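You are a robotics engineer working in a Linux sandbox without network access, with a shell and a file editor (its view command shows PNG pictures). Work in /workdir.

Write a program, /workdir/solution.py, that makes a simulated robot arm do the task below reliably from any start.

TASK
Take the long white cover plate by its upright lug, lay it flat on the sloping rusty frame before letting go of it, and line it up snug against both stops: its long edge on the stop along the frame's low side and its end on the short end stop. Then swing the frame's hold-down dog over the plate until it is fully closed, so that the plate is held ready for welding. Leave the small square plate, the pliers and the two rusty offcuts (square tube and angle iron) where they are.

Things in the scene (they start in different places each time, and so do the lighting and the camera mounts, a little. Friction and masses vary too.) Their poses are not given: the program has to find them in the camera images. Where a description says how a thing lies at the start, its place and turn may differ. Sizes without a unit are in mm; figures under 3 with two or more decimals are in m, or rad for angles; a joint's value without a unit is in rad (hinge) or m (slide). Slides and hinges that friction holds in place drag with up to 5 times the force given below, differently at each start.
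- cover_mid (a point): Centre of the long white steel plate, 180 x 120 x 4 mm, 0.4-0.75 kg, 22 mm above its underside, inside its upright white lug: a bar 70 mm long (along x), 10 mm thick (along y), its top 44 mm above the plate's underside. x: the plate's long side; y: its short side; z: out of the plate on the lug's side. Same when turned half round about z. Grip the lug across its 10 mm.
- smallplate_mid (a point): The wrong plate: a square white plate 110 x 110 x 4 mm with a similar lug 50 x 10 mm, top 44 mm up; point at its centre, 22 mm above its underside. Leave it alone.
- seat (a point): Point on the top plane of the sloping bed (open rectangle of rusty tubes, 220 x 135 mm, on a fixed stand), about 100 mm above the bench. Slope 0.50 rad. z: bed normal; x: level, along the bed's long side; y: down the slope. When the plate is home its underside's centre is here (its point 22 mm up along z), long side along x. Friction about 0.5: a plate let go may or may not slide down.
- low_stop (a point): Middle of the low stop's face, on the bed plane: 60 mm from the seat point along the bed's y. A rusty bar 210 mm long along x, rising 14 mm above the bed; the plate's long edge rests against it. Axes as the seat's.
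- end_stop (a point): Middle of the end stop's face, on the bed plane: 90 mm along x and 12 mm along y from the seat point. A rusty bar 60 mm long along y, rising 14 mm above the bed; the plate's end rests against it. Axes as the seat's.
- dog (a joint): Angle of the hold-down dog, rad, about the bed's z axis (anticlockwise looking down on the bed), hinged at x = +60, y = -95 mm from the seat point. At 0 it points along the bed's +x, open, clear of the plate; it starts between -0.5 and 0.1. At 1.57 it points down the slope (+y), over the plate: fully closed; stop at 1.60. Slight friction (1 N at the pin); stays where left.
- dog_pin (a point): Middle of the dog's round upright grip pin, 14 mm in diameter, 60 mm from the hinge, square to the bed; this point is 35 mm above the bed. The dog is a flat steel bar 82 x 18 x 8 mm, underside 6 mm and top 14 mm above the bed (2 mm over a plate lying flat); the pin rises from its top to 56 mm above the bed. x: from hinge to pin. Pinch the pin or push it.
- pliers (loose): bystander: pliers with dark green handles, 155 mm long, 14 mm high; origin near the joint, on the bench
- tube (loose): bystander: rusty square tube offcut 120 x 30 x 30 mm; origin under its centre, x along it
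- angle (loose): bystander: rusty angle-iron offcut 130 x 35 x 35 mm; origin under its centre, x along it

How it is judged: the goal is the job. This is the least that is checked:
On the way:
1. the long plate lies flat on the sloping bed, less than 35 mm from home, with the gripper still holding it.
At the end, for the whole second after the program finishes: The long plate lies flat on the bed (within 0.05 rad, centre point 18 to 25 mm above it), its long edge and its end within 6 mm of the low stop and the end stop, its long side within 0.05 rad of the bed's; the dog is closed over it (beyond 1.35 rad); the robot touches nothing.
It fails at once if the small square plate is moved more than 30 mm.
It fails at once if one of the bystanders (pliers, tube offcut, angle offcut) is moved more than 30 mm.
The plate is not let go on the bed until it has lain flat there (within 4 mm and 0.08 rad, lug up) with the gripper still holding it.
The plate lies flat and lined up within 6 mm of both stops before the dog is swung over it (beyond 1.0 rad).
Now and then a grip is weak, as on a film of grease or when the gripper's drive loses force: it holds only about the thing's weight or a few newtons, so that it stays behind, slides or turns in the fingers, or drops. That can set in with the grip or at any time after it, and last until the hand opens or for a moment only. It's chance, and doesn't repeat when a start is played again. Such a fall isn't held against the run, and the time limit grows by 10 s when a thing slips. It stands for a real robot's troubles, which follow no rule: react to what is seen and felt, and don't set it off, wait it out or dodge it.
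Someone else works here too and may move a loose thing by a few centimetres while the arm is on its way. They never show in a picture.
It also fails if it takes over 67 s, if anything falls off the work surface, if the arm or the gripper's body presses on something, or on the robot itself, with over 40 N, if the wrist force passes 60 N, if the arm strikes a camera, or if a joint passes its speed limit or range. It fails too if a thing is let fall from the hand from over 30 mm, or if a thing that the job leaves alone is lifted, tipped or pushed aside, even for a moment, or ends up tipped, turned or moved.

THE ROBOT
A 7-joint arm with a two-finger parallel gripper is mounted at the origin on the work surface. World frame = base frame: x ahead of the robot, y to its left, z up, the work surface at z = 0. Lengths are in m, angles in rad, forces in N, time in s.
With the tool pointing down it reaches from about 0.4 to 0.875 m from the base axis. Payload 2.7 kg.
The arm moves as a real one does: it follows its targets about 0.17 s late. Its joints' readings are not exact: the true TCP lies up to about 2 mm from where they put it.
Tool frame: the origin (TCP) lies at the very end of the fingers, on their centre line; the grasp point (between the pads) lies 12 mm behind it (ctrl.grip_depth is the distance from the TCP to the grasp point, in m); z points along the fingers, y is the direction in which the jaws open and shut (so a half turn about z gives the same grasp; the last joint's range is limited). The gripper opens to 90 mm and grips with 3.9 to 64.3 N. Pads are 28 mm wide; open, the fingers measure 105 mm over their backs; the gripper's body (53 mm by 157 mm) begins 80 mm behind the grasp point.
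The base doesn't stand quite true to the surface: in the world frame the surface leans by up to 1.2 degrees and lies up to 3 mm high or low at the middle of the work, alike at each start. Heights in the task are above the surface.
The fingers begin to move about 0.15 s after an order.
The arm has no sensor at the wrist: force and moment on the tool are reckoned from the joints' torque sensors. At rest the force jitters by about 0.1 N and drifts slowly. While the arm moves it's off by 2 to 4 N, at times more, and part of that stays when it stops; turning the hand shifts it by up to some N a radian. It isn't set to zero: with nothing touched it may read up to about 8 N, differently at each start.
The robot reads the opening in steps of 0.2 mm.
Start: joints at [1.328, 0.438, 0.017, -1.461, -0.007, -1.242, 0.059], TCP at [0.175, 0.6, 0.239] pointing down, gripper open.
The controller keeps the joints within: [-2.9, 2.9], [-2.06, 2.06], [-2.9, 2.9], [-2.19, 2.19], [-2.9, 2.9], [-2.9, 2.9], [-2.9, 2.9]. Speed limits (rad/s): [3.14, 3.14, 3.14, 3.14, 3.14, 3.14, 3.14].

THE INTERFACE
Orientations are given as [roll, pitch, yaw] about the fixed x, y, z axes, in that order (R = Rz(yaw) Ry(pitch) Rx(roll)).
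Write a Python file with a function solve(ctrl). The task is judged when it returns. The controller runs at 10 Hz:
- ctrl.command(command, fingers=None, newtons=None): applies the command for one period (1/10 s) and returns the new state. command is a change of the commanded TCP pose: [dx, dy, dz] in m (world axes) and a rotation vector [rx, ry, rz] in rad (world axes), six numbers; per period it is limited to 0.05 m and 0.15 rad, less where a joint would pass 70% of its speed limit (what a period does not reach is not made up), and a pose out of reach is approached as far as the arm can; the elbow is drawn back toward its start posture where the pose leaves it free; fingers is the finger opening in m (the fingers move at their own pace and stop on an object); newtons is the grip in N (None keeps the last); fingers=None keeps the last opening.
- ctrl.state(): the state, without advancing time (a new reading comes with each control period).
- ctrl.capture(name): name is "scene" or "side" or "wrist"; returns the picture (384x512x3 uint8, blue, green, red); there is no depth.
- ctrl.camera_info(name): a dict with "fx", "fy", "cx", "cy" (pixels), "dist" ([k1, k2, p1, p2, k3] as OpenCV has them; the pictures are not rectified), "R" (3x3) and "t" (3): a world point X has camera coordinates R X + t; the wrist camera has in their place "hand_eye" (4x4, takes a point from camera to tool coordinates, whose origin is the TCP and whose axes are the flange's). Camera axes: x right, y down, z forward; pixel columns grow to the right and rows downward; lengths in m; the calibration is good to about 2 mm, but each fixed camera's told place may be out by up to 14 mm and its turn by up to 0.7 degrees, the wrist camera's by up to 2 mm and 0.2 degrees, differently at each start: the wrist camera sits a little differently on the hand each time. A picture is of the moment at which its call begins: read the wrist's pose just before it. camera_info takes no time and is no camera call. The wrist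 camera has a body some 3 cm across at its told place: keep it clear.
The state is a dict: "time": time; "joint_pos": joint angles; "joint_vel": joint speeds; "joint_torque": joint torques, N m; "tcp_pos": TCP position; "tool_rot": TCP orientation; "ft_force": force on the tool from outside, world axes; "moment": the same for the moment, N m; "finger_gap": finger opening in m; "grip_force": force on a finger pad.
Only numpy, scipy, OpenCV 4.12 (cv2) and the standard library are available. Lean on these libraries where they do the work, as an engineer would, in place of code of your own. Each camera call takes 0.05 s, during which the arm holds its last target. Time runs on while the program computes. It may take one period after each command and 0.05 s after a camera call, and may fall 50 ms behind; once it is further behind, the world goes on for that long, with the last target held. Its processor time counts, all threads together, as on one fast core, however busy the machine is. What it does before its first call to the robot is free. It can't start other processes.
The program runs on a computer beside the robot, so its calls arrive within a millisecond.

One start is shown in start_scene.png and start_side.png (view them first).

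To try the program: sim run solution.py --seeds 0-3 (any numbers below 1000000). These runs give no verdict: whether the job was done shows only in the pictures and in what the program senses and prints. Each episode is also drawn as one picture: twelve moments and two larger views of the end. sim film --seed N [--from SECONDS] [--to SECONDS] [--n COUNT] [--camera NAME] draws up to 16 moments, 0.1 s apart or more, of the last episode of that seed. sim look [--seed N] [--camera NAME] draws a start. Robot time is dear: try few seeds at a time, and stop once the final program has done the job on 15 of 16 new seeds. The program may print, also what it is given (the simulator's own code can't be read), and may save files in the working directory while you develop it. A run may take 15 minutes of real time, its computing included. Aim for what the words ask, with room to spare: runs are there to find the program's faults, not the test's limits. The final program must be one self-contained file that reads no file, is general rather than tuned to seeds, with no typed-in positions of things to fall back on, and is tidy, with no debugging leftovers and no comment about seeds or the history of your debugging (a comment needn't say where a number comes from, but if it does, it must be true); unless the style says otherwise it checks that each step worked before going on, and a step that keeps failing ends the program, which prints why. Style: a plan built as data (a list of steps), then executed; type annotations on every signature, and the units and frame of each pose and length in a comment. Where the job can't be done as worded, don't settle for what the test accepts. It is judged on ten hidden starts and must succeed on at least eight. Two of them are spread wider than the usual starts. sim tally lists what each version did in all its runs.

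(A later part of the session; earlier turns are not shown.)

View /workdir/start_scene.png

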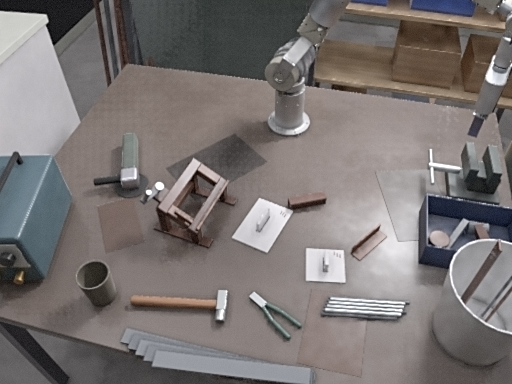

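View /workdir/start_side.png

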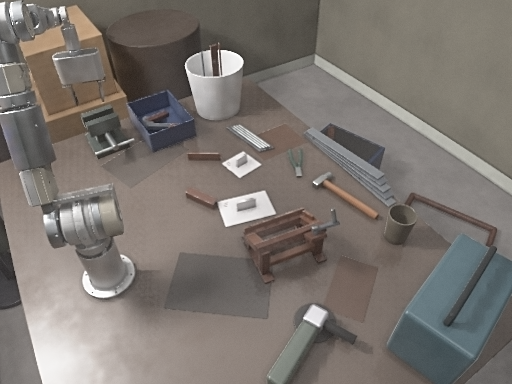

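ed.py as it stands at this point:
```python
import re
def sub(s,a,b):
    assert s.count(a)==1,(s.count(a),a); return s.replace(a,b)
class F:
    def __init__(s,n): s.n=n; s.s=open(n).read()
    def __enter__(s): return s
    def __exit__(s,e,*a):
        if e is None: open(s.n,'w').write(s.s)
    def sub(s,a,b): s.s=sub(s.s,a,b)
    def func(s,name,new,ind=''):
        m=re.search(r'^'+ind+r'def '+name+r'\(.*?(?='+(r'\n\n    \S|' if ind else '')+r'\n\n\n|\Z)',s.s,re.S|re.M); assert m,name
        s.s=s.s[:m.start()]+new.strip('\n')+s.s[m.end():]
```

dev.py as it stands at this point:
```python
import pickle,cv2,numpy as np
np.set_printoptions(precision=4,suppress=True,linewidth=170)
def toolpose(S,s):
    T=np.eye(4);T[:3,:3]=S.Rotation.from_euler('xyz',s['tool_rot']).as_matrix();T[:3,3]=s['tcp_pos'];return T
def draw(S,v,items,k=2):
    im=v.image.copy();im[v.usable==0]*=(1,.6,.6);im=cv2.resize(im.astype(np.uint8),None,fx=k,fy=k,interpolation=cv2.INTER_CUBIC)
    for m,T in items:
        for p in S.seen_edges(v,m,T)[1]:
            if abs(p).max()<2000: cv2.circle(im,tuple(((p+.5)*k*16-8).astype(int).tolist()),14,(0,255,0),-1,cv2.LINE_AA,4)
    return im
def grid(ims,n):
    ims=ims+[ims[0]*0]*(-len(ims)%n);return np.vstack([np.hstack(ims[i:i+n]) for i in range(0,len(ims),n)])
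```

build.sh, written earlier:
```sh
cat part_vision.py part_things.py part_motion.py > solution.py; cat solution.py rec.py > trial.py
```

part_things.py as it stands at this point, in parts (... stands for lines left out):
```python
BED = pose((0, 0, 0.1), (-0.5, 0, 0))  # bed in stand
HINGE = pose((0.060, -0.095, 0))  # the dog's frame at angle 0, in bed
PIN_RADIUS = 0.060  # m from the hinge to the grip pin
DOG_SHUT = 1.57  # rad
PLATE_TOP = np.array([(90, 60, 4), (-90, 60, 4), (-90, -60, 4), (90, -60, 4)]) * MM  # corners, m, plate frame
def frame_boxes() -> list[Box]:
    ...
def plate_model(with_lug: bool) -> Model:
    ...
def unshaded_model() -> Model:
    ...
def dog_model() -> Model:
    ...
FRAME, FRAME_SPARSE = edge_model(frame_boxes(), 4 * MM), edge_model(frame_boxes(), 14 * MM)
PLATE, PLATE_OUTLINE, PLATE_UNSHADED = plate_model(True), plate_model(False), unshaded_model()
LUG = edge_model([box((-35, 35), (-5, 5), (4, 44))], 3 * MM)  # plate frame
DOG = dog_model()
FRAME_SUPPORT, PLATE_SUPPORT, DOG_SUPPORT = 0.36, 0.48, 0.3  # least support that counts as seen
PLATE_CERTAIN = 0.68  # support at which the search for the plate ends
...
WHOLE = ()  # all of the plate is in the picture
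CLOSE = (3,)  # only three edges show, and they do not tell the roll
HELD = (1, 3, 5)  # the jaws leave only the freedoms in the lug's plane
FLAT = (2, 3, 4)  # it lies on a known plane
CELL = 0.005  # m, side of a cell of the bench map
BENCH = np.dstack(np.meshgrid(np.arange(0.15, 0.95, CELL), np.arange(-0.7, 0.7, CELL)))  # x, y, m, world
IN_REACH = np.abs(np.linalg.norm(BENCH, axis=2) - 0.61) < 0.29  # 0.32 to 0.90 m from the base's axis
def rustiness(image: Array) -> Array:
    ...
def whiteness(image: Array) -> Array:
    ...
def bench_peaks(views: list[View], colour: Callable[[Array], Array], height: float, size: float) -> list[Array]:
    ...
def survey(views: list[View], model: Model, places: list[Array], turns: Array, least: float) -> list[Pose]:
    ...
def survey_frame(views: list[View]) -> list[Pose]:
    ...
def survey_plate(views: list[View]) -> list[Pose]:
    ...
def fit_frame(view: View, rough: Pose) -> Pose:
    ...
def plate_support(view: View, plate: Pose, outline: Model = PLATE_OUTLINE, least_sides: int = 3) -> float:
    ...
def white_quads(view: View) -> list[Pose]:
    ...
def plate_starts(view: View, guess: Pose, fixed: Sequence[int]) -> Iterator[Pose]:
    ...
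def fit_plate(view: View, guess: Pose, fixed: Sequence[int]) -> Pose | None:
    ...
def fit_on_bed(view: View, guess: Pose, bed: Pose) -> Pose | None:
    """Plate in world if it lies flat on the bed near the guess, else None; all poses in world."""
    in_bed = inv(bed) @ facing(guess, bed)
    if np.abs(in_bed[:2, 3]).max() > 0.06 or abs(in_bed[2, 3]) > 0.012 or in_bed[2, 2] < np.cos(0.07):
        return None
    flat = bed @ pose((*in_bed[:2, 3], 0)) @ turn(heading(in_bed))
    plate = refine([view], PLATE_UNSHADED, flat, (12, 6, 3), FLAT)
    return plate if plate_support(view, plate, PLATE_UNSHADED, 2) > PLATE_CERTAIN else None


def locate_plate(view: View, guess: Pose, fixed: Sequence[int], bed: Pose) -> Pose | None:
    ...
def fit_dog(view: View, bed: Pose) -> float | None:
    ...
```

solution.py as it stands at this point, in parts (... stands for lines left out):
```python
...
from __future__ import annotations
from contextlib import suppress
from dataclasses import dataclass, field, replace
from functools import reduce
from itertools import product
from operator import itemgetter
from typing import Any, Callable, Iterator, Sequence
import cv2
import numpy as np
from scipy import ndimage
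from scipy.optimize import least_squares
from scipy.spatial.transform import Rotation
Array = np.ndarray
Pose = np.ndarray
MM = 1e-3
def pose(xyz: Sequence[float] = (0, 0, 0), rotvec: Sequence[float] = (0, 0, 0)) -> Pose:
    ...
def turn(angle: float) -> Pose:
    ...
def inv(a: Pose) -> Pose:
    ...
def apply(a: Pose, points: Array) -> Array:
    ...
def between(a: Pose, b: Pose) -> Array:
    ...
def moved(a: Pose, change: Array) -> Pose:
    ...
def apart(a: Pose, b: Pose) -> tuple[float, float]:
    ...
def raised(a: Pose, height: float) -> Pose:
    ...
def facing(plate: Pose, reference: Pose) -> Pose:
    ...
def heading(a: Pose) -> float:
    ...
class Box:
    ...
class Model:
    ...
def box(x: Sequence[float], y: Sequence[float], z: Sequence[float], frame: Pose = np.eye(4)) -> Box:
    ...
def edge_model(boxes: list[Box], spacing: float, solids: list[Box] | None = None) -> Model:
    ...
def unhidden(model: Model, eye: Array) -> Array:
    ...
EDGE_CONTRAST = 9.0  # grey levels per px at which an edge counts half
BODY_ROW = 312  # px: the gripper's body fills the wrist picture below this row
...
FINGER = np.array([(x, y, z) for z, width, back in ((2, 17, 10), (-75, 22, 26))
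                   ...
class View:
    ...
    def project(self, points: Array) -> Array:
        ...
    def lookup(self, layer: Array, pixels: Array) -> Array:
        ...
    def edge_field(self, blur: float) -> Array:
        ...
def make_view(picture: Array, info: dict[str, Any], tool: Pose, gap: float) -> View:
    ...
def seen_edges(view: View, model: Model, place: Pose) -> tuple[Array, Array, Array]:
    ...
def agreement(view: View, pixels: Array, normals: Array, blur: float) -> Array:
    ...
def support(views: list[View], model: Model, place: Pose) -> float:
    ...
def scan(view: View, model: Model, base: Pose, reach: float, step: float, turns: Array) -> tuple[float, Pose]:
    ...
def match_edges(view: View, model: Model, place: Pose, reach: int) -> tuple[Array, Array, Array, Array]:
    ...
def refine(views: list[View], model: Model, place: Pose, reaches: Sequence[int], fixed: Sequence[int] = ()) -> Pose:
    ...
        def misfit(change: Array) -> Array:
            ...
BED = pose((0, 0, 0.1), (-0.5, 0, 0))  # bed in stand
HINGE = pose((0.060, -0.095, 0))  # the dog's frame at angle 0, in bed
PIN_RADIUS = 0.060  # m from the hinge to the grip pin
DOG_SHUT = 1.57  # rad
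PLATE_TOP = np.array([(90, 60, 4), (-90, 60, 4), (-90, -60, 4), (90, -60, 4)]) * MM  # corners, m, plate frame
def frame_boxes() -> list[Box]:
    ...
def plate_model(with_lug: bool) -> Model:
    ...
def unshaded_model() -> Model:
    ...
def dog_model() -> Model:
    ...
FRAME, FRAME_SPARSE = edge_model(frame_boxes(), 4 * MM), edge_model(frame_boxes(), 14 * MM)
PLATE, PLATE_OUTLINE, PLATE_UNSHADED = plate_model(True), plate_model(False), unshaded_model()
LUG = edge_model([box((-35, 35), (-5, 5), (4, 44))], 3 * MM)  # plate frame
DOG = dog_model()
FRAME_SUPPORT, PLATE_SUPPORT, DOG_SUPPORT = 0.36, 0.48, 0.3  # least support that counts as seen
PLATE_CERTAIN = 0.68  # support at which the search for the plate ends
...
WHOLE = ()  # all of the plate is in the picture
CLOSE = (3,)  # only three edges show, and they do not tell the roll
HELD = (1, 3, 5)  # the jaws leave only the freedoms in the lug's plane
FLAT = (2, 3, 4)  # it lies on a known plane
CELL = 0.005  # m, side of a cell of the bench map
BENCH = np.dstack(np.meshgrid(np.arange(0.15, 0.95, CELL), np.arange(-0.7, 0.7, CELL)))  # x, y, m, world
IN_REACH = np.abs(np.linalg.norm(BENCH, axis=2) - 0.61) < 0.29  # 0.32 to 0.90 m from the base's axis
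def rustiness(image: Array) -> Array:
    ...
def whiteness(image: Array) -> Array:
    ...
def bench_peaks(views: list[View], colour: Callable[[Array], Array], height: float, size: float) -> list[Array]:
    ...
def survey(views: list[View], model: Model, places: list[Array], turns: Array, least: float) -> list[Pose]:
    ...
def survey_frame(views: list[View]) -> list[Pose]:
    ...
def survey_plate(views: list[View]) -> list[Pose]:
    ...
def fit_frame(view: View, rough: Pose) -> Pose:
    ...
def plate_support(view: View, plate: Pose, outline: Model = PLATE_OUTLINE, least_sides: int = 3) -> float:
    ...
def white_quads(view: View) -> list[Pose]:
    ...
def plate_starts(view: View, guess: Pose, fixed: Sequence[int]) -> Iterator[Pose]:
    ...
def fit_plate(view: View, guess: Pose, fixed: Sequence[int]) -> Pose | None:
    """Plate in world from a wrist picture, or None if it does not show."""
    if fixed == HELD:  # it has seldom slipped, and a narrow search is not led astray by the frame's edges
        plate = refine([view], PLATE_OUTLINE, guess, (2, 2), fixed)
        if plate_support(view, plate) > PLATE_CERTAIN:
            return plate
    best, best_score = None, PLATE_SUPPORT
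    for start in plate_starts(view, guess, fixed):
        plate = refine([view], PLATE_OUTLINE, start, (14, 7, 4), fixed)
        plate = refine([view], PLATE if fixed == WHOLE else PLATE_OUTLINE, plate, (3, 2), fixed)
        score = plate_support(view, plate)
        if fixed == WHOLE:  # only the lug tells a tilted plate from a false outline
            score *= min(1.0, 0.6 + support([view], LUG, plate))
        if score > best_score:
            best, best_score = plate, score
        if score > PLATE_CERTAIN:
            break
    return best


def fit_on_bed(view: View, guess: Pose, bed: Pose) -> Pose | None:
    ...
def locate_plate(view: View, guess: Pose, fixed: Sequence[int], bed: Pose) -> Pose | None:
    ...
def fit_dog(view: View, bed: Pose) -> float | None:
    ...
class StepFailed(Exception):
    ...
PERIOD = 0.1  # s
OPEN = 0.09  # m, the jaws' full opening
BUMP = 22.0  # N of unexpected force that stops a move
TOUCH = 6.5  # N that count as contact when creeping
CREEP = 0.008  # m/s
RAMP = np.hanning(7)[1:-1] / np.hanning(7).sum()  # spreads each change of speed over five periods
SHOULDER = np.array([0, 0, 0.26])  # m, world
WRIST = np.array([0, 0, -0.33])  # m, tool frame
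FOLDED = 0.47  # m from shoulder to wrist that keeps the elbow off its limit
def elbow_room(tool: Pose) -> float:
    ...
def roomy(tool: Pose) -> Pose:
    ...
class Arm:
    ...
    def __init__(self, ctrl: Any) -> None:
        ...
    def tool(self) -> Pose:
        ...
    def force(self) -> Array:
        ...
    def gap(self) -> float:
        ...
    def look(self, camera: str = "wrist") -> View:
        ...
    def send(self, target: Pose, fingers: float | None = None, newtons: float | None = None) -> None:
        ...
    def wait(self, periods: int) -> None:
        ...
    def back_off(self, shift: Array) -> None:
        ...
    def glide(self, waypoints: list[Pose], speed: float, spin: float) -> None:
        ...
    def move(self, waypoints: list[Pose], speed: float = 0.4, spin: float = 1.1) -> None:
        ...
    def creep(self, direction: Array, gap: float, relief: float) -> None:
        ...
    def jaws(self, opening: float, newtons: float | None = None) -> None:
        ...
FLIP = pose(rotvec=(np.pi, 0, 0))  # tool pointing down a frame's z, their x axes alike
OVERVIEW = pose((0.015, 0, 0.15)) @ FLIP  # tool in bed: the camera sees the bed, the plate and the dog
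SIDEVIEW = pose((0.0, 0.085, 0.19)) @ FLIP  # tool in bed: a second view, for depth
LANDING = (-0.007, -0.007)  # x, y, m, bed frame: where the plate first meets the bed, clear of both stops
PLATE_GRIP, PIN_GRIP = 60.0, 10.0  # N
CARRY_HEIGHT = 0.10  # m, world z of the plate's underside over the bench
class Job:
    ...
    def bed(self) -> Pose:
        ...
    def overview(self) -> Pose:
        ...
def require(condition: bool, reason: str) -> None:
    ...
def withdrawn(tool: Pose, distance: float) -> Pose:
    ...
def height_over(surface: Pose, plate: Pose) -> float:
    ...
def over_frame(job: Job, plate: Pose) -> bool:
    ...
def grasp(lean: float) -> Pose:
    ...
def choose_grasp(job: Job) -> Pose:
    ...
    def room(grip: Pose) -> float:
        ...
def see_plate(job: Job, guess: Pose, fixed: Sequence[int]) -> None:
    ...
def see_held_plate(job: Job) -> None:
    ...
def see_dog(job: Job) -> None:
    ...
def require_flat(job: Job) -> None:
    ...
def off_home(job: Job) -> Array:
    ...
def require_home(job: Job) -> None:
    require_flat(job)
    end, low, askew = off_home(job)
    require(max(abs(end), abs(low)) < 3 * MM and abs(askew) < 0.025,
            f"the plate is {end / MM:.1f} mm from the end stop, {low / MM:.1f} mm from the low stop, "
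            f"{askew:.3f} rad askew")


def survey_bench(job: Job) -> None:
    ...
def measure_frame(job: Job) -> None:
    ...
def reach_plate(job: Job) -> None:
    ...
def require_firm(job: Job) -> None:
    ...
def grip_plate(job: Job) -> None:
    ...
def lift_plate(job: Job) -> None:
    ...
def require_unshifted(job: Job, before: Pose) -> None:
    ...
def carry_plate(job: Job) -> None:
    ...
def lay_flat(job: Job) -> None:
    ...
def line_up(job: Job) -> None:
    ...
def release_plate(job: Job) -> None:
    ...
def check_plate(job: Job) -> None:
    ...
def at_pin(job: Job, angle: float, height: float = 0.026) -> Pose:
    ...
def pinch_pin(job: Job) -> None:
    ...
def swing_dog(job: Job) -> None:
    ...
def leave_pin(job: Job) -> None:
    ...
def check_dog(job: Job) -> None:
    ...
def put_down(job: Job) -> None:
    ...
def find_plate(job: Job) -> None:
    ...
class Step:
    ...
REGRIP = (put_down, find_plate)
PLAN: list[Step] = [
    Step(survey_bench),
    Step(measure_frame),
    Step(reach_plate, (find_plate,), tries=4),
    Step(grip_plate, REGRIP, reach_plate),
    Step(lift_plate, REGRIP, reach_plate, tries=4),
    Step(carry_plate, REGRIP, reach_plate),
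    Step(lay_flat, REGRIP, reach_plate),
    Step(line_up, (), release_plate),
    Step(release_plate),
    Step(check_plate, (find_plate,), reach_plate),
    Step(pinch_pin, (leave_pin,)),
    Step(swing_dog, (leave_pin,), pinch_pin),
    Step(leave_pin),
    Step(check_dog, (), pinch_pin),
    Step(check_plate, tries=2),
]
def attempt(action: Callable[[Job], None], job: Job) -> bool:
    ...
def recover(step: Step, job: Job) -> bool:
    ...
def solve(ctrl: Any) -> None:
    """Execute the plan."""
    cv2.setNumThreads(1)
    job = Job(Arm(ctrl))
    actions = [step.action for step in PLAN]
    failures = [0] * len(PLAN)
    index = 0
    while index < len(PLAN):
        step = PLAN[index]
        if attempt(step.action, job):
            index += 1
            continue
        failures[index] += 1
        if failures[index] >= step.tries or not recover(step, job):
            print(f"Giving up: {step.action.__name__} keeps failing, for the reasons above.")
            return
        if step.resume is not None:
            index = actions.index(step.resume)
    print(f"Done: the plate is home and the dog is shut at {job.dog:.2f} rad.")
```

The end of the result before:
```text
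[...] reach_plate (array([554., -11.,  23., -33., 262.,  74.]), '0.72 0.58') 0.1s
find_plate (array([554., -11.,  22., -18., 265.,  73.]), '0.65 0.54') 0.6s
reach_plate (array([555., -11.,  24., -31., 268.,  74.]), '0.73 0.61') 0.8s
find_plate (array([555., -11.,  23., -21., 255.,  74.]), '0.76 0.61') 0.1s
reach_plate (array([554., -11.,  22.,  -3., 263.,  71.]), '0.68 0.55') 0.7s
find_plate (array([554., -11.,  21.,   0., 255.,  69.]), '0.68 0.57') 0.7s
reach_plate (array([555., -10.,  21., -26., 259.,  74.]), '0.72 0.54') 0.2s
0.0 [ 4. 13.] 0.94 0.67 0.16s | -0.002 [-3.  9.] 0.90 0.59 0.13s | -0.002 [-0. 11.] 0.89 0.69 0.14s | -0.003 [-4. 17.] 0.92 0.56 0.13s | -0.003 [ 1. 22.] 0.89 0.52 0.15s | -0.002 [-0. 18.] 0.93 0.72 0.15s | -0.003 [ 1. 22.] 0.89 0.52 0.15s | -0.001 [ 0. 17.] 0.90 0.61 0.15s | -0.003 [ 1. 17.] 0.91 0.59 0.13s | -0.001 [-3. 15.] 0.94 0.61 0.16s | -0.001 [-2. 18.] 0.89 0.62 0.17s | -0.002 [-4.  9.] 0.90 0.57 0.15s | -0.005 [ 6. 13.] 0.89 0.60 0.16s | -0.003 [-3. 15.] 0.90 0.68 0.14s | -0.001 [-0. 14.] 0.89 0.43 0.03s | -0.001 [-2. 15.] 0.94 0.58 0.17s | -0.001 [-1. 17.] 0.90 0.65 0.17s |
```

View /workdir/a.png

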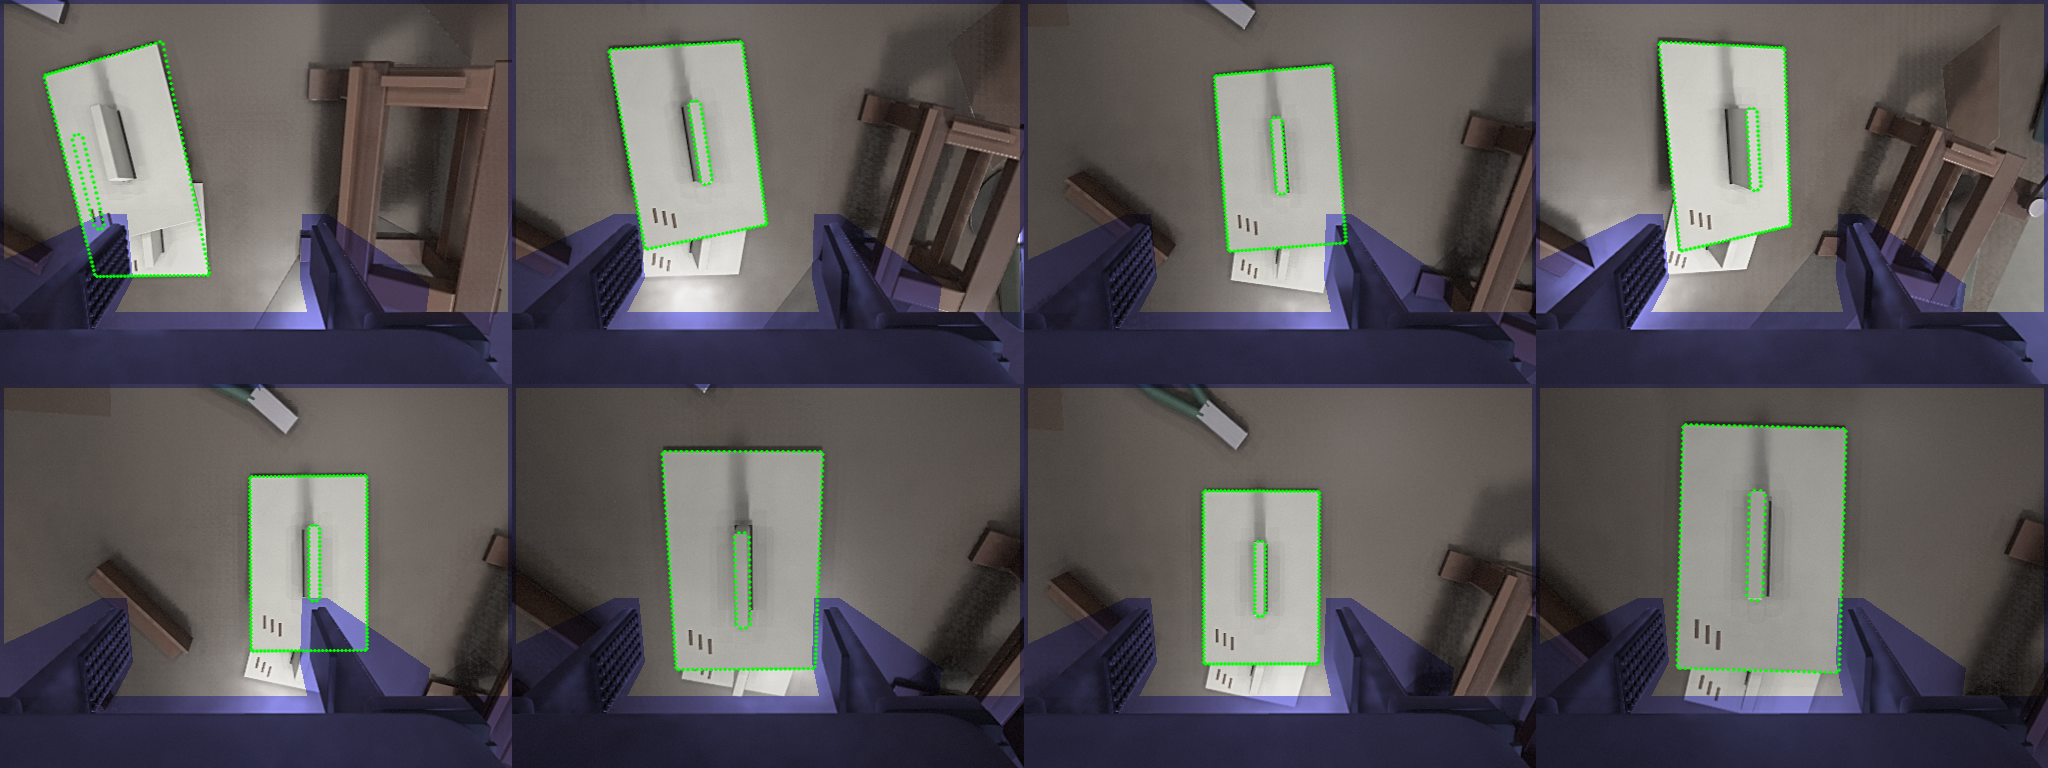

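```bash
cd /workdir; python3 - <<'E'
from ed import F
with F('part_things.py') as f: f.sub("0.6 + support([view], LUG, plate)","0.4 + 2 * support([view], LUG, plate)")
with F('part_motion.py') as f:
    f.sub('''    print(f"Done: the plate is home and the dog is shut at {job.dog:.2f} rad.")''','''    end, low, askew = off_home(job)
    print(f"Done: the plate is {end / MM:.1f} mm from the end stop, {low / MM:.1f} mm from the low stop and "
          f"{askew:.3f} rad askew; the dog stands at {job.dog:.2f} rad.")''')
E
sh build.sh
mk(){ (cat trial.py; echo "STEP='$2'; COND=lambda p:$3"; cat inj.py | sed "s/\['left'\]=4/['left']=$4/"; echo "$5") > $1; }
mk drop_c.py carry_plate "p[1]<0.36" 4 ""; mk drop_b.py lay_flat "p[2]<0.13" 4 ""
sim run drop_c.py --seeds 4;  sim run drop_b.py --seeds 2; sed -n '/- the arm/,$p' solution.py
```

```text
seed 4: ran (52.74 s, 2.19 s of it while the program computed)
  peaks (forces smoothed over 0.04 s; joint_speed as a share of its limit): {'wrist_N': 23.58, 'joint_speed': 0.34}
  printed:
      13.6 lift_plate inbed [45.5, 490.3, 265.9, 442.5, -261.6, 1016.6] grip [0, 2, 0, 0, -7, -2] gf 60
    INJECT 15.0 [0.02724714 0.34076912 0.12965514]
    15.7 s, carry_plate: the plate slipped out of the fingers
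      15.7 carry_plate inbed [45.5, 490.3, 265.9, 442.5, -261.6, 1016.6] grip [0, 2, 0, 0, -7, -2] gf 0
      18.7 find_plate inbed [9.7, 285.0, 38.1, 500.1, -85.0, 294.1] grip [0, 2, 0, 0, -7, -2] gf 0
      26.2 lift_plate inbed [28.7, 241.5, 128.5, 454.9, 178.3, 334.0] grip [0, 2, 0, 0, -8, -1] gf 60
      28.2 carry_plate inbed [-6.6, -7.4, 42.6, 3.8, -1.7, -3.2] grip [0, 2, 0, 0, -10, -1] gf 60
      31.6 lay_flat inbed [-6.2, -6.9, -0.4, -0.8, -2.2, 1.0] grip [0, 2, 0, 0, -11, -1] gf 60
      36.4 line_up inbed [0.4, 1.2, -0.4, 0.4, 4.8, -0.9] grip [0, 2, 0, 0, -11, -1] gf 60
      38.6 check_plate inbed [0.4, 0.2, 0.0, -0.0, 0.0, -4.5] grip [0, 2, 0, 0, -11, -1] gf 0
      42.4 pinch_pin dog -0.20
      51.3 check_dog dog 1.60
      51.4 check_plate inbed [0.5, 0.2, 0.0, -0.0, -0.0, -5.6] grip [0, 2, 0, 0, -11, -1] gf 0
    Done: the plate is -0.5 mm from the end stop, -0.2 mm from the low stop and -0.006 rad askew; the dog stands at 1.60 rad.
    d/r_21504337.pkl
seed 4 drawn, picture: /workdir/pics/film_23_4.png
1 run
seed 2: ran (55.05 s, 2.05 s of it while the program computed)
  peaks (forces smoothed over 0.04 s; joint_speed as a share of its limit): {'wrist_N': 19.46, 'joint_speed': 0.35}; upsets: ['cover was moved 19 mm at 6.1 s']
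  printed:
      13.1 lift_plate inbed [54.9, 285.1, 152.6, 477.5, 167.0, -663.5] grip [0, 2, 0, 0, -12, 1] gf 60
      15.5 carry_plate inbed [-6.1, -7.8, 42.4, 0.3, -0.7, -1.7] grip [0, 2, 0, 0, -14, 1] gf 60
    INJECT 16.375 [-0.00662847  0.01040344  0.1275662 ]
    20.6 s, lay_flat: the plate is 5.5 mm above the bed and tilted by 0.086 rad
      20.6 lay_flat inbed [-3.7, -6.9, 5.5, 0.8, 86.0, -0.7] grip [0, 2, 12, 0, -19, 1] gf 60
      24.8 find_plate inbed [-1.5, 0.6, 0.0, -0.0, 0.0, -4.6] grip [0, 2, 12, 0, -9, 1] gf 0
      30.5 lift_plate inbed [-5.6, -4.5, 24.9, -0.3, 1.0, 1.4] grip [-1, 2, 1, 1, -3, 1] gf 60
      31.4 carry_plate inbed [-5.6, -6.5, 26.9, -0.7, -3.0, 1.8] grip [-1, 2, 1, 1, -3, 1] gf 60
      34.5 lay_flat inbed [-6.6, -7.2, -0.8, -0.5, -3.1, 1.8] grip [-1, 2, 1, 1, -1, 1] gf 60
      39.5 line_up inbed [0.5, 1.7, -0.7, 1.2, 3.1, -0.8] grip [-1, 2, 1, 1, -1, 1] gf 60
      41.6 check_plate inbed [0.7, 0.6, -0.0, -0.0, -0.0, -2.0] grip [-1, 2, 1, 1, -1, 1] gf 0
      45.5 pinch_pin dog 0.06
      53.6 check_dog dog 1.60
      53.7 check_plate inbed [0.8, 0.5, 0.0, -0.0, 0.0, -3.7] grip [-1, 2, 1, 1, -1, 1] gf 0
    Done: the plate is -0.8 mm from the end stop, -0.5 mm from the low stop and -0.004 rad askew; the dog stands at 1.60 rad.
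    d/r_21509148.pkl
seed 2 drawn, picture: /workdir/pics/film_24_2.png
1 run
# ---------------------------------------------------------------- the arm

class StepFailed(Exception):
    """A step's check did not pass; the message says why."""


PERIOD = 0.1  # s
OPEN = 0.09  # m, the jaws' full opening
BUMP = 22.0  # N of unexpected force that stops a move
TOUCH = 6.5  # N that count as contact when creeping
CREEP = 0.008  # m/s
RAMP = np.hanning(7)[1:-1] / np.hanning(7).sum()  # spreads each change of speed over five periods
SHOULDER = np.array([0, 0, 0.26])  # m, world
WRIST = np.array([0, 0, -0.33])  # m, tool frame
FOLDED = 0.47  # m from shoulder to wrist that keeps the elbow off its limit


def elbow_room(tool: Pose) -> float:
    """How much nearer (m) the wrist could come to the shoulder, for a tool pose in world."""
    return float(np.linalg.norm(apply(tool, WRIST) - SHOULDER)) - FOLDED


def roomy(tool: Pose) -> Pose:
    """The tool pose (in world), shifted away from the base as far as the elbow needs."""
    outward = apply(tool, WRIST) * (1, 1, 0)
    while elbow_room(tool) < 0:
        tool = pose(5 * MM * outward / np.linalg.norm(outward)) @ tool
    return tool


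class Arm:
    """Moves the tool by absolute poses (tool in world) and keeps track of the commanded one."""

    def __init__(self, ctrl: Any) -> None:
        self.ctrl = ctrl
        self.state = ctrl.state()
        self.target = self.tool  # commanded tool in world
        self.holding = False  # while True, losing the lug stops any move

    @property
    def tool(self) -> Pose:
        """Measured tool in world."""
        return pose(self.state["tcp_pos"], Rotation.from_euler("xyz", self.state["tool_rot"]).as_rotvec())

    @property
    def force(self) -> Array:
        """Force on the tool, N, world axes, with an unknown offset."""
        return np.array(self.state["ft_force"])

    @property
    def gap(self) -> float:
        """Opening of the jaws, m."""
        return float(self.state["finger_gap"])

    def look(self, camera: str = "wrist") -> View:
        self.state = self.ctrl.state()
        return make_view(self.ctrl.capture(camera), self.ctrl.camera_info(camera), self.tool, self.gap)

    def send(self, target: Pose, fingers: float | None = None, newtons: float | None = None) -> None:
        """Command a pose (tool in world) for one period, and the jaws' opening (m) and grip (N) if given."""
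        self.state = self.ctrl.command(between(self.target, target), fingers=fingers, newtons=newtons)
        self.target = target
        if self.holding and self.gap < 5 * MM:
            self.holding = False
            raise StepFailed("the plate slipped out of the fingers")

    def wait(self, periods: int) -> None:
        for _ in range(periods):
            self.send(self.target)

    def back_off(self, shift: Array) -> None:
        """Aim `shift` (m, world) from where the tool really is, so that the servo stops pressing."""
        self.send(moved(self.target, np.r_[self.tool[:3, 3] + shift - self.target[:3, 3], 0, 0, 0]))

    def glide(self, waypoints: list[Pose], speed: float, spin: float) -> None:
        """Pass smoothly by the waypoints at up to `speed` m/s and `spin` rad/s; stop if bumped."""
        start, rest = self.target, self.force
        legs = np.array([between(a, b) for a, b in zip([start] + waypoints, waypoints)])
        seconds = np.maximum(np.linalg.norm(legs[:, :3], axis=1) / speed, np.linalg.norm(legs[:, 3:], axis=1) / spin)
        periods = (seconds / PERIOD).astype(int) + 1
        rates = np.repeat(np.diag(1 / periods), periods, axis=1)
        for progress in np.cumsum([np.convolve(rate, RAMP) for rate in rates], axis=1).T:
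            self.send(reduce(moved, progress[:, None] * legs, start))
            push = self.force - rest
            if np.linalg.norm(push) > BUMP:
                self.back_off(3 * MM * push / np.linalg.norm(push))
                self.wait(3)
                raise StepFailed(f"the hand met something with {np.linalg.norm(push):.0f} N")

    def move(self, waypoints: list[Pose], speed: float = 0.4, spin: float = 1.1) -> None:
        """Glide through free space and make sure that the last waypoint (tool in world) is reached."""
        for _ in range(2):
            self.glide(waypoints, speed, spin)
            for settled in range(7):
                self.wait(1)
                distance, angle = apart(self.tool, self.target)
                if settled >= 1 and distance < 2.5 * MM and angle < 0.012:
                    return
            self.target, waypoints = self.tool, waypoints[-1:]
        raise StepFailed(f"a pose is out of reach by {distance / MM:.0f} mm and {angle:.2f} rad")

    def creep(self, direction: Array, gap: float, relief: float) -> None:
        """Creep along a world direction to a contact expected `gap` m away, then ease off by `relief` m.

        It also ends a little past that place, as a weak grip gives way before a contact is felt.
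        """
        rest, start = self.force, self.tool[:3, 3]
        while True:
            self.send(moved(self.target, np.r_[direction * CREEP * PERIOD, 0, 0, 0]))
            left = gap - (self.tool[:3, 3] - start) @ direction
            lead = (self.target[:3, 3] - self.tool[:3, 3]) @ direction
            touched = (rest - self.force) @ direction > (TOUCH if left < 3 * MM else 2 * TOUCH)
            if touched or left < -3 * MM or lead > 9 * MM:
                break
        self.send(moved(self.target, np.r_[-direction * (lead + relief), 0, 0, 0]))
        self.wait(3)

    def jaws(self, opening: float, newtons: float | None = None) -> None:
        """Open or shut to `opening` m until the fingers rest, giving way if shutting pushes the hand."""
        rest, gaps = self.force, []
        while len(gaps) < 20 and (len(gaps) < 4 or np.ptp(gaps[-2:]) > 0.5 * MM):
            self.send(self.target, opening, newtons)
            gaps.append(self.gap)
            if opening < self.gap - MM and np.linalg.norm(self.force - rest) > 1.5 * TOUCH:
                self.back_off(0.1 * MM * (self.force - rest))


# ---------------------------------------------------------------- the steps

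FLIP = pose(rotvec=(np.pi, 0, 0))  # tool pointing down a frame's z, their x axes alike
OVERVIEW = pose((0.015, 0, 0.15)) @ FLIP  # tool in bed: the camera sees the bed, the plate and the dog
SIDEVIEW = pose((0.0, 0.085, 0.19)) @ FLIP  # tool in bed: a second view, for depth
LANDING = (-0.007, -0.007)  # x, y, m, bed frame: where the plate first meets the bed, clear of both stops
PLATE_GRIP, PIN_GRIP = 60.0, 10.0  # N
CARRY_HEIGHT = 0.10  # m, world z of the plate's underside over the bench


@dataclass
class Job:
    """What the steps know. All poses are in world unless noted."""
    arm: Arm
    frame_guesses: list[Pose] = field(default_factory=list)  # stand
    searched: list[Pose] = field(default_factory=list)  # places where the plate turned out not to be
    stand: Pose = field(default_factory=pose)
    plate: Pose = field(default_factory=pose)  # where the plate was last seen
    origin: Pose = field(default_factory=pose)  # where the plate was last picked up
    grip: Pose = field(default_factory=pose)  # tool in plate, as last seen
    dog: float = 0.0  # rad

    @property
    def bed(self) -> Pose:
        return self.stand @ BED

    @property
    def overview(self) -> Pose:
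        """Tool in world, looking at the bed."""
        return roomy(self.bed @ OVERVIEW)


def require(condition: bool, reason: str) -> None:
    if not condition:
        raise StepFailed(reason)


def withdrawn(tool: Pose, distance: float) -> Pose:
    """The tool pose (in world) drawn back along the fingers by `distance` m."""
    return tool @ pose((0, 0, -distance))


def height_over(surface: Pose, plate: Pose) -> float:
    """Height (m) of the plate's centre over the xy plane of `surface`; both poses in world."""
    return float((inv(surface) @ plate)[2, 3])


def over_frame(job: Job, plate: Pose) -> bool:
    """Whether a plate (in world) is on or above the bed."""
    x, y, z = (inv(job.stand) @ plate)[:3, 3]  # m, stand frame
    return bool(abs(x) < 0.13 and abs(y) < 0.11 and z > 0.06)


def grasp(lean: float) -> Pose:
    """Tool in plate, leaning by `lean` rad toward its x, the fingertips 6 mm above the plate's top."""
    return pose((-0.017 * np.sin(lean), 0, 0.010 + 0.014 * abs(np.sin(lean))), (0, lean, 0)) @ FLIP


def choose_grasp(job: Job) -> Pose:
    """The most upright grasp (tool in plate) that leaves the elbow room where the plate lies and on the bed."""
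    places = (job.plate, job.bed @ pose((*LANDING, 0)))  # plate in world

    def room(grip: Pose) -> float:
        return min(0.0, *(elbow_room(place @ grip) for place in places))

    return max((grasp(lean) for lean in (0, 0.05, 0.1, 0.15, 0.2, 0.25, 0.3, -0.05, -0.1)), key=room)


def see_plate(job: Job, guess: Pose, fixed: Sequence[int]) -> None:
    """Update the plate's pose from a wrist picture; `guess` is where it should be, in world."""
    view = job.arm.look()
    plate = fit_plate(view, guess, fixed) if fixed == HELD else locate_plate(view, guess, fixed, job.bed)
    require(plate is not None, "the wrist camera does not see the long plate")
    job.plate = plate


def see_held_plate(job: Job) -> None:
    """Update the plate's pose and how it sits in the jaws."""
    see_plate(job, job.arm.tool @ inv(job.grip), HELD if job.arm.holding else CLOSE)
    grip = inv(job.plate) @ job.arm.tool
    x, y, z = grip[:3, 3]  # TCP, m, plate frame
    require(abs(x) < 0.04 and abs(y) < 0.008 and z < 0.046, "the lug is not between the fingers")
    job.grip = grip


def see_dog(job: Job) -> None:
    angle = fit_dog(job.arm.look(), job.bed)
    require(angle is not None, "the wrist camera does not see the dog")
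    job.dog = angle


def require_flat(job: Job) -> None:
    in_bed = inv(job.bed) @ job.plate  # plate in bed
    tilt = np.arccos(min(in_bed[2, 2], 1.0))
    require(in_bed[2, 3] < 3 * MM and tilt < 0.04,
            f"the plate is {in_bed[2, 3] / MM:.1f} mm above the bed and tilted by {tilt:.3f} rad")


def off_home(job: Job) -> Array:
    """The plate's distances (m) from the end stop and the low stop, and how far askew it is (rad)."""
    in_bed = inv(job.bed) @ facing(job.plate, job.bed)
    return np.array([-in_bed[0, 3], -in_bed[1, 3], in_bed[1, 0]])


def require_home(job: Job) -> None:
    require_flat(job)
    end, low, askew = off_home(job)
    require(max(abs(end), abs(low)) < 3 * MM and abs(askew) < 0.025,
            f"the plate is {end / MM:.1f} mm from the end stop, {low / MM:.1f} mm from the low stop, "
            f"{askew:.3f} rad askew")


def survey_bench(job: Job) -> None:
    views = [job.arm.look("scene"), job.arm.look("side")]
    job.frame_guesses, plates = survey_frame(views), survey_plate(views)
    require(bool(job.frame_guesses and plates), "the fixed cameras show no frame or no plate")
    job.plate = plates[0]


def measure_frame(job: Job) -> None:
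    """Fit the frame in two wrist pictures, taken with the hand turned as it will be when laying the plate."""
    arm = job.arm
    require(bool(job.frame_guesses), "no likely place for the frame is left")
    rough = job.frame_guesses.pop(0)  # stand in world
    goal = roomy(rough @ BED @ SIDEVIEW)  # tool in world
    halfway = moved(arm.target, between(arm.target, goal) / 2)
    halfway[:2, 3] *= max(1.0, 0.52 / np.linalg.norm(halfway[:2, 3]))  # m from the base's axis: go round it
    arm.move([raised(halfway, 0.04), goal], speed=0.45)
    first = arm.look()
    job.stand = fit_frame(first, rough)
    require(support([first], FRAME, job.stand) > FRAME_SUPPORT, "the wrist camera does not see the frame")
    arm.move([job.overview])
    second = arm.look()
    job.stand = refine([first, second], FRAME, job.stand, (4, 3, 2, 2))
    require(support([second], FRAME, job.stand) > FRAME_SUPPORT, "the two views of the frame disagree")


def reach_plate(job: Job) -> None:
    """Lower the open jaws round the lug in stages, looking again at each, as the plate may be moved."""
    arm = job.arm
    job.plate = facing(job.plate, job.stand)
    standoffs = (0.12, 0.045, 0.0)  # m back from the grasp along the fingers
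    stage = 0
    for _ in range(8):
        expected = job.plate  # in world
        if stage < 2:
            job.grip = choose_grasp(job)
        goal = withdrawn(expected @ job.grip, standoffs[stage])  # tool in world
        if stage == 0:
            far = apart(arm.target, goal)[0] > 0.15
            arm.move([roomy(raised(goal, 0.06)), roomy(goal)] if far else [roomy(goal)])
        else:
            arm.send(arm.target, 0.07)
            arm.move([goal], speed=0.06 if stage == 2 else 0.2)
        see_plate(job, expected, CLOSE if stage else WHOLE)
        distance, angle = apart(expected, job.plate)
        if stage == 0:
            stage = 1 if distance < 0.04 and angle < 0.3 else 0
        elif stage == 1:
            stage = 2 if distance < 8 * MM and angle < 0.1 else 1
        elif distance < 3 * MM and angle < 0.04:
            return
        elif distance > 8 * MM or angle > 0.1:
            arm.move([withdrawn(arm.target, standoffs[1])], speed=0.2)
            stage = 1
    raise StepFailed("the plate is never where it was last seen")


def require_firm(job: Job) -> None:
    force = job.arm.state["grip_force"]
    require(force > PLATE_GRIP / 3, f"the grip has only {force:.0f} N")


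def grip_plate(job: Job) -> None:
    job.origin = job.plate
    job.arm.jaws(0.0, PLATE_GRIP)
    require(0.007 < job.arm.gap < 0.014, f"the jaws shut to {job.arm.gap / MM:.1f} mm, not on the lug")
    require_firm(job)
    see_held_plate(job)
    job.arm.holding = True


def lift_plate(job: Job) -> None:
    """Lift clear of everything, slowly at first, and check that the plate came along unshifted."""
    arm, before = job.arm, job.grip  # tool in plate
    if over_frame(job, job.plate):
        arm.move([job.plate @ pose((-0.004, -0.004, 0.025)) @ job.grip], speed=0.04)  # m, plate frame: off the stops
    else:
        arm.move([raised(arm.target, 0.02)], speed=0.04)
        require_unshifted(job, before)
        arm.move([raised(arm.target, max(CARRY_HEIGHT - job.plate[2, 3], 0.05))], speed=0.15)
    require_unshifted(job, before)


def require_unshifted(job: Job, before: Pose) -> None:
    """Check the grip against an earlier one (tool in plate)."""
    see_held_plate(job)
    distance, angle = apart(before, job.grip)
    require(distance < 6 * MM and angle < 0.1,
            f"the plate shifted in the fingers by {distance / MM:.0f} mm and {angle:.2f} rad")
    require_firm(job)


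def carry_plate(job: Job) -> None:
    """Bring the plate level to the frame's low side, then tilt it in over the bed."""
    x, y, _ = (inv(job.stand) @ job.plate)[:3, 3]  # m, stand frame
    if over_frame(job, job.plate):
        way = []  # plate in world
    elif y > 0.11:
        way = [job.stand @ pose((0.3 * x, 0.16, 0.135))]
    else:  # beside or behind the frame: go over the top of the dog
        way = [raised(job.plate, 0.25 - job.plate[2, 3]), job.stand @ pose((0, 0.05, 0.25))]
    above_bed = job.bed @ pose((*LANDING, 0.04 if way else 0.025)) @ job.grip  # tool in world
    job.arm.move([roomy(plate @ job.grip) for plate in way] + [above_bed], speed=0.22, spin=0.8)
    see_held_plate(job)


def lay_flat(job: Job) -> None:
    """Bring the plate parallel to the bed, however it now sits in the jaws, and touch down."""
    arm = job.arm
    hover = job.bed @ pose((*LANDING, 0.010))  # plate in world, just above the stops' shadows
    for _ in range(2):
        arm.move([hover @ job.grip], speed=0.06, spin=0.4)
        see_held_plate(job)
        distance, angle = apart(job.plate, hover)
        if distance < 4 * MM and angle < 0.02:
            break
    arm.creep(-job.bed[:3, 2], height_over(job.bed, job.plate), relief=1.0 * MM)
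    job.plate = arm.tool @ inv(job.grip)
    require_flat(job)


def line_up(job: Job) -> None:
    """Slide the held plate down to the low stop, then along to the end stop, and press it on the bed."""
    arm, bed = job.arm, job.bed
    for _ in range(2):
        end, low, _ = off_home(job)
        arm.creep(bed[:3, 1], low, relief=0.5 * MM)
        arm.creep(bed[:3, 0], end, relief=0.2 * MM)
        arm.creep(-bed[:3, 2], 0.0, relief=0.3 * MM)
        job.plate = arm.tool @ inv(job.grip)
        if off_home(job)[:2].max() < 2.5 * MM:
            return
    raise StepFailed("the plate sticks short of the stops")


def release_plate(job: Job) -> None:
    arm = job.arm
    arm.holding = False
    arm.jaws(0.04)
    require(arm.gap > 0.03, "the jaws do not open")
    arm.send(arm.target, OPEN)
    arm.move([withdrawn(arm.target, 0.06), job.overview], speed=0.2)


def check_plate(job: Job) -> None:
    see_plate(job, job.plate, WHOLE)
    require_home(job)


def at_pin(job: Job, angle: float, height: float = 0.026) -> Pose:
    """Tool in world, jaws across the pin's path, at a dog angle (rad), `height` m above the bed."""
    return job.bed @ HINGE @ turn(angle) @ pose((PIN_RADIUS, 0, height)) @ FLIP


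def pinch_pin(job: Job) -> None:
    arm = job.arm
    see_dog(job)
    arm.send(arm.target, 0.045)
    arm.move([at_pin(job, job.dog, 0.08)], speed=0.25)
    arm.move([at_pin(job, job.dog)], speed=0.08)
    arm.jaws(0.0, PIN_GRIP)
    require(0.011 < arm.gap < 0.018, f"the jaws shut to {arm.gap / MM:.1f} mm, not on the pin")
    arm.jaws(0.017)  # the pin is only caged, so that small errors of the arc strain nothing


def swing_dog(job: Job) -> None:
    """Turn the hand with the dog, so that a finger always pushes the pin, and feel for the stop."""
    arm = job.arm
    nearly = DOG_SHUT - 0.07  # rad
    if job.dog < nearly:
        angles = np.linspace(job.dog, nearly, int((nearly - job.dog) / 0.065) + 2)[1:]
        arm.glide([at_pin(job, angle) for angle in angles], speed=0.1, spin=0.7)
        arm.wait(3)
    arm.creep(-job.bed[:3, 0], 0.008, relief=0.3 * MM)


def leave_pin(job: Job) -> None:
    arm = job.arm
    arm.jaws(0.035)
    arm.glide([withdrawn(arm.target, 0.07)], speed=0.2, spin=1.0)
    arm.send(arm.target, OPEN)
    arm.move([job.overview])


def check_dog(job: Job) -> None:
    see_dog(job)
    require(job.dog > DOG_SHUT - 0.07, f"the dog stands at {job.dog:.2f} rad")


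def put_down(job: Job) -> None:
    """If the plate is still held, lower it on the bed or where it came from; then open the jaws."""
    arm = job.arm
    arm.wait(2)
    if arm.holding:
        with suppress(StepFailed):
            see_held_plate(job)
        held = arm.tool @ inv(job.grip)  # plate in world, as is `rest`
        rest = job.bed @ pose((*LANDING, 0)) if over_frame(job, held) else job.origin
        height = height_over(rest, held)
        if height > 0.008:
            arm.move([rest @ pose((0, 0, z)) @ job.grip for z in (height, 0.006)], speed=0.1, spin=0.6)
        arm.creep(-rest[:3, 2], min(height, 0.006), relief=0.5 * MM)
        arm.holding = False
    arm.jaws(0.05)


def find_plate(job: Job) -> None:
    """Look for the plate from above the hand's place, else take the fixed cameras' best guess."""
    arm = job.arm
    below = arm.target @ FLIP  # in world, as are the guess (a plate) and the lookout (the tool)
    if over_frame(job, below):
        guess, lookout = job.bed, job.overview
    else:
        guess = pose((*below[:2, 3], 0)) @ turn(heading(below))
        lookout = roomy(guess @ pose((0, 0, 0.24)) @ FLIP)
    arm.send(arm.target, OPEN)
    arm.move([withdrawn(arm.target, 0.05), lookout], speed=0.25)
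    plate = locate_plate(arm.look(), guess, WHOLE, job.bed)
    if plate is None:
        job.searched.append(guess)
        plates = [p for p in survey_plate([arm.look("scene"), arm.look("side")])
                  if all(apart(p, place)[0] > 0.05 for place in job.searched[:-1])]
        require(bool(plates), "no camera shows the plate")
        plate = plates[0]
    require(plate[2, 2] > np.cos(1.0), "the plate lies too steeply to be gripped")
    job.plate = plate


# ---------------------------------------------------------------- the plan

@dataclass(frozen=True)
class Step:
    action: Callable[[Job], None]
    remedy: tuple[Callable[[Job], None], ...] = ()  # what to do when the step fails
    resume: Callable[[Job], None] | None = None  # the step to go on from afterwards; None: this one
    tries: int = 3  # failures of this step at which the program gives up


REGRIP = (put_down, find_plate)
PLAN: list[Step] = [
    Step(survey_bench),
    Step(measure_frame),
    Step(reach_plate, (find_plate,), tries=4),
    Step(grip_plate, REGRIP, reach_plate),
    Step(lift_plate, REGRIP, reach_plate, tries=4),
    Step(carry_plate, REGRIP, reach_plate),
    Step(lay_flat, REGRIP, reach_plate),
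    Step(line_up, (), release_plate),
    Step(release_plate),
    Step(check_plate, (find_plate,), reach_plate),
    Step(pinch_pin, (leave_pin,)),
    Step(swing_dog, (leave_pin,), pinch_pin),
    Step(leave_pin),
    Step(check_dog, (), pinch_pin),
    Step(check_plate, tries=2),
]


def attempt(action: Callable[[Job], None], job: Job) -> bool:
    """Run one action; print why if it fails."""
    try:
        action(job)
    except StepFailed as failure:
        print(f"{job.arm.state['time']:.1f} s, {action.__name__}: {failure}")
        return False
    return True


def recover(step: Step, job: Job) -> bool:
    """Run a failed step's remedies, giving each a second chance."""
    return all(attempt(remedy, job) or attempt(remedy, job) for remedy in step.remedy)


def solve(ctrl: Any) -> None:
    """Execute the plan."""
    cv2.setNumThreads(1)
    job = Job(Arm(ctrl))
    actions = [step.action for step in PLAN]
    failures = [0] * len(PLAN)
    index = 0
    while index < len(PLAN):
        step = PLAN[index]
        if attempt(step.action, job):
            index += 1
            continue
        failures[index] += 1
        if failures[index] >= step.tries or not recover(step, job):
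            print(f"Giving up: {step.action.__name__} keeps failing, for the reasons above.")
            return
        if step.resume is not None:
            index = actions.index(step.resume)
    end, low, askew = off_home(job)
    print(f"Done: the plate is {end / MM:.1f} mm from the end stop, {low / MM:.1f} mm from the low stop and "
          f"{askew:.3f} rad askew; the dog stands at {job.dog:.2f} rad.")
```

```bash
cd /workdir; python3 - <<'E'
from ed import F
with F('part_things.py') as f:
    f.sub('''    if np.abs(in_bed[:2, 3]).max() > 0.06 or abs(in_bed[2, 3]) > 0.012 or in_bed[2, 2] < np.cos(0.07):
        return None
    flat = bed @ pose((*in_bed[:2, 3], 0))''','''    x, y, z = in_bed[:3, 3]  # m, bed frame; shadows make the plate seem low, lying on a stop makes it high
    if max(abs(x), abs(y)) > 0.06 or not -0.012 < z < 0.005 or in_bed[2, 2] < np.cos(0.15):
        return None
    flat = bed @ pose((x, y, 0))''')
with F('part_motion.py') as f:
    f.sub('''    view = job.arm.look()
    plate = fit_plate(view, guess, fixed) if fixed == HELD else locate_plate(view, guess, fixed, job.bed)
''','''    plate = locate_plate(job.arm.look(), guess, fixed, job.bed)
''')
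E
sh build.sh; cat > t9.py <<'E'
import solution as S,time,sys,glob
from solution import *
from dev import *
np.set_printoptions(precision=2)
for f in sorted(glob.glob('d/r_*.pkl')):
    L=pickle.load(open(f,'rb'));st=L['steps'][1][3];bed=st@BED
    V=lambda c:make_view(c[2],L['info']['wrist'],toolpose(S,c[1]),c[1]['finger_gap'])
    fs=[support([V(c)],FRAME,st) for c in L['caps'] if c[3]=='measure_frame']
    ds=[support([V(c)],DOG,scan(V(c),DOG,bed@HINGE,.004,.002,np.arange(-.8,1.7,.02))[1]) for c in L['caps'] if c[3] in('pinch_pin','check_dog')]
    F=np.array([c[1]['ft_force'] for c in L['cmds'] if c[2] in('measure_frame','reach_plate')])
    print(f[4:12],np.r_[st[:2,3],heading(st)],np.array(fs),np.array(ds),'noise %.1f'%np.linalg.norm(F-F[0],axis=1).max(),'q4 %.2f'%min(c[1]['joint_pos'][3] for c in L['cmds']))
L=pickle.load(open('d/r_21509148.pkl','rb'));bed=L['steps'][1][3]@BED;g=[s for s in L['steps'] if s[0]=='carry_plate'][0][5]
c=[c for c in L['caps'] if c[3]=='lay_flat'][0];T=toolpose(S,c[1]);p=locate_plate(V(c),T@inv(g),HELD,bed);print(between(np.eye(4),inv(bed)@p)*1e3,between(grasp(0),inv(p)@T)*1e3)
E
python3 t9.py
```

```text
21398068 [ 0.47 -0.15 -0.05] [0.48 0.55] [0.46 0.55] noise 7.5 q4 -2.07
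21398220 [ 0.5  -0.21  0.23] [0.56 0.52] [0.48 0.54] noise 6.9 q4 -2.06
21441612 [ 0.43 -0.09  0.2 ] [0.52 0.48] [0.54 0.51] noise 2.9 q4 -2.08
21441645 [ 0.39 -0.21 -0.14] [0.54 0.56] [0.47 0.57] noise 2.7 q4 -2.07
21441669 [ 0.45 -0.29 -0.16] [0.57 0.56] [0.5  0.55] noise 5.7 q4 -2.00
21441713 [ 0.43 -0.25  0.13] [0.59 0.59] [0.5  0.51] noise 4.7 q4 -2.10
21453031 [ 0.45 -0.29 -0.16] [0.57 0.57] [0.48 0.55] noise 5.7 q4 -2.00
21458104 [ 0.51 -0.22  0.2 ] [0.58 0.51] [] noise 4.1 q4 -2.04
21462455 [ 0.43 -0.19  0.05] [0.54 0.49] [0.56 0.57] noise 4.6 q4 -2.06
21474308 [ 0.41 -0.12 -0.1 ] [0.46 0.55] [0.45 0.54] noise 4.9 q4 -2.06
21474408 [ 0.51 -0.22  0.2 ] [0.58 0.51] [0.57 0.55] noise 4.2 q4 -2.04
21474444 [ 0.43 -0.07 -0.13] [0.5  0.47] [0.55 0.57] noise 5.6 q4 -2.10
21474554 [ 0.47 -0.28 -0.2 ] [0.56 0.56] [0.56 0.54] noise 7.0 q4 -1.94
21477737 [ 0.48 -0.25 -0.12] [0.53 0.56] [0.5  0.53] noise 3.8 q4 -1.98
21477990 [ 0.38 -0.23 -0.23] [0.59 0.59] [0.55 0.5 ] noise 4.9 q4 -2.09
21487458 [ 0.41 -0.12 -0.11] [0.5  0.53] [0.45 0.54] noise 5.1 q4 -2.01
21490920 [ 0.51 -0.22  0.2 ] [0.56 0.51] [0.57 0.56] noise 4.4 q4 -2.04
21494193 [ 0.47 -0.28 -0.2 ] [0.56 0.55] [] noise 7.2 q4 -1.82
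21504337 [ 0.47 -0.27 -0.2 ] [0.56 0.56] [0.56 0.54] noise 7.2 q4 -1.95
21509148 [ 0.51 -0.22  0.2 ] [0.58 0.51] [0.58 0.56] noise 3.7 q4 -2.03
[-6.74 -5.99 -0.   -0.    0.    1.89] [  0.12   0.77  11.36  -0.67 -17.21  -0.74]
```

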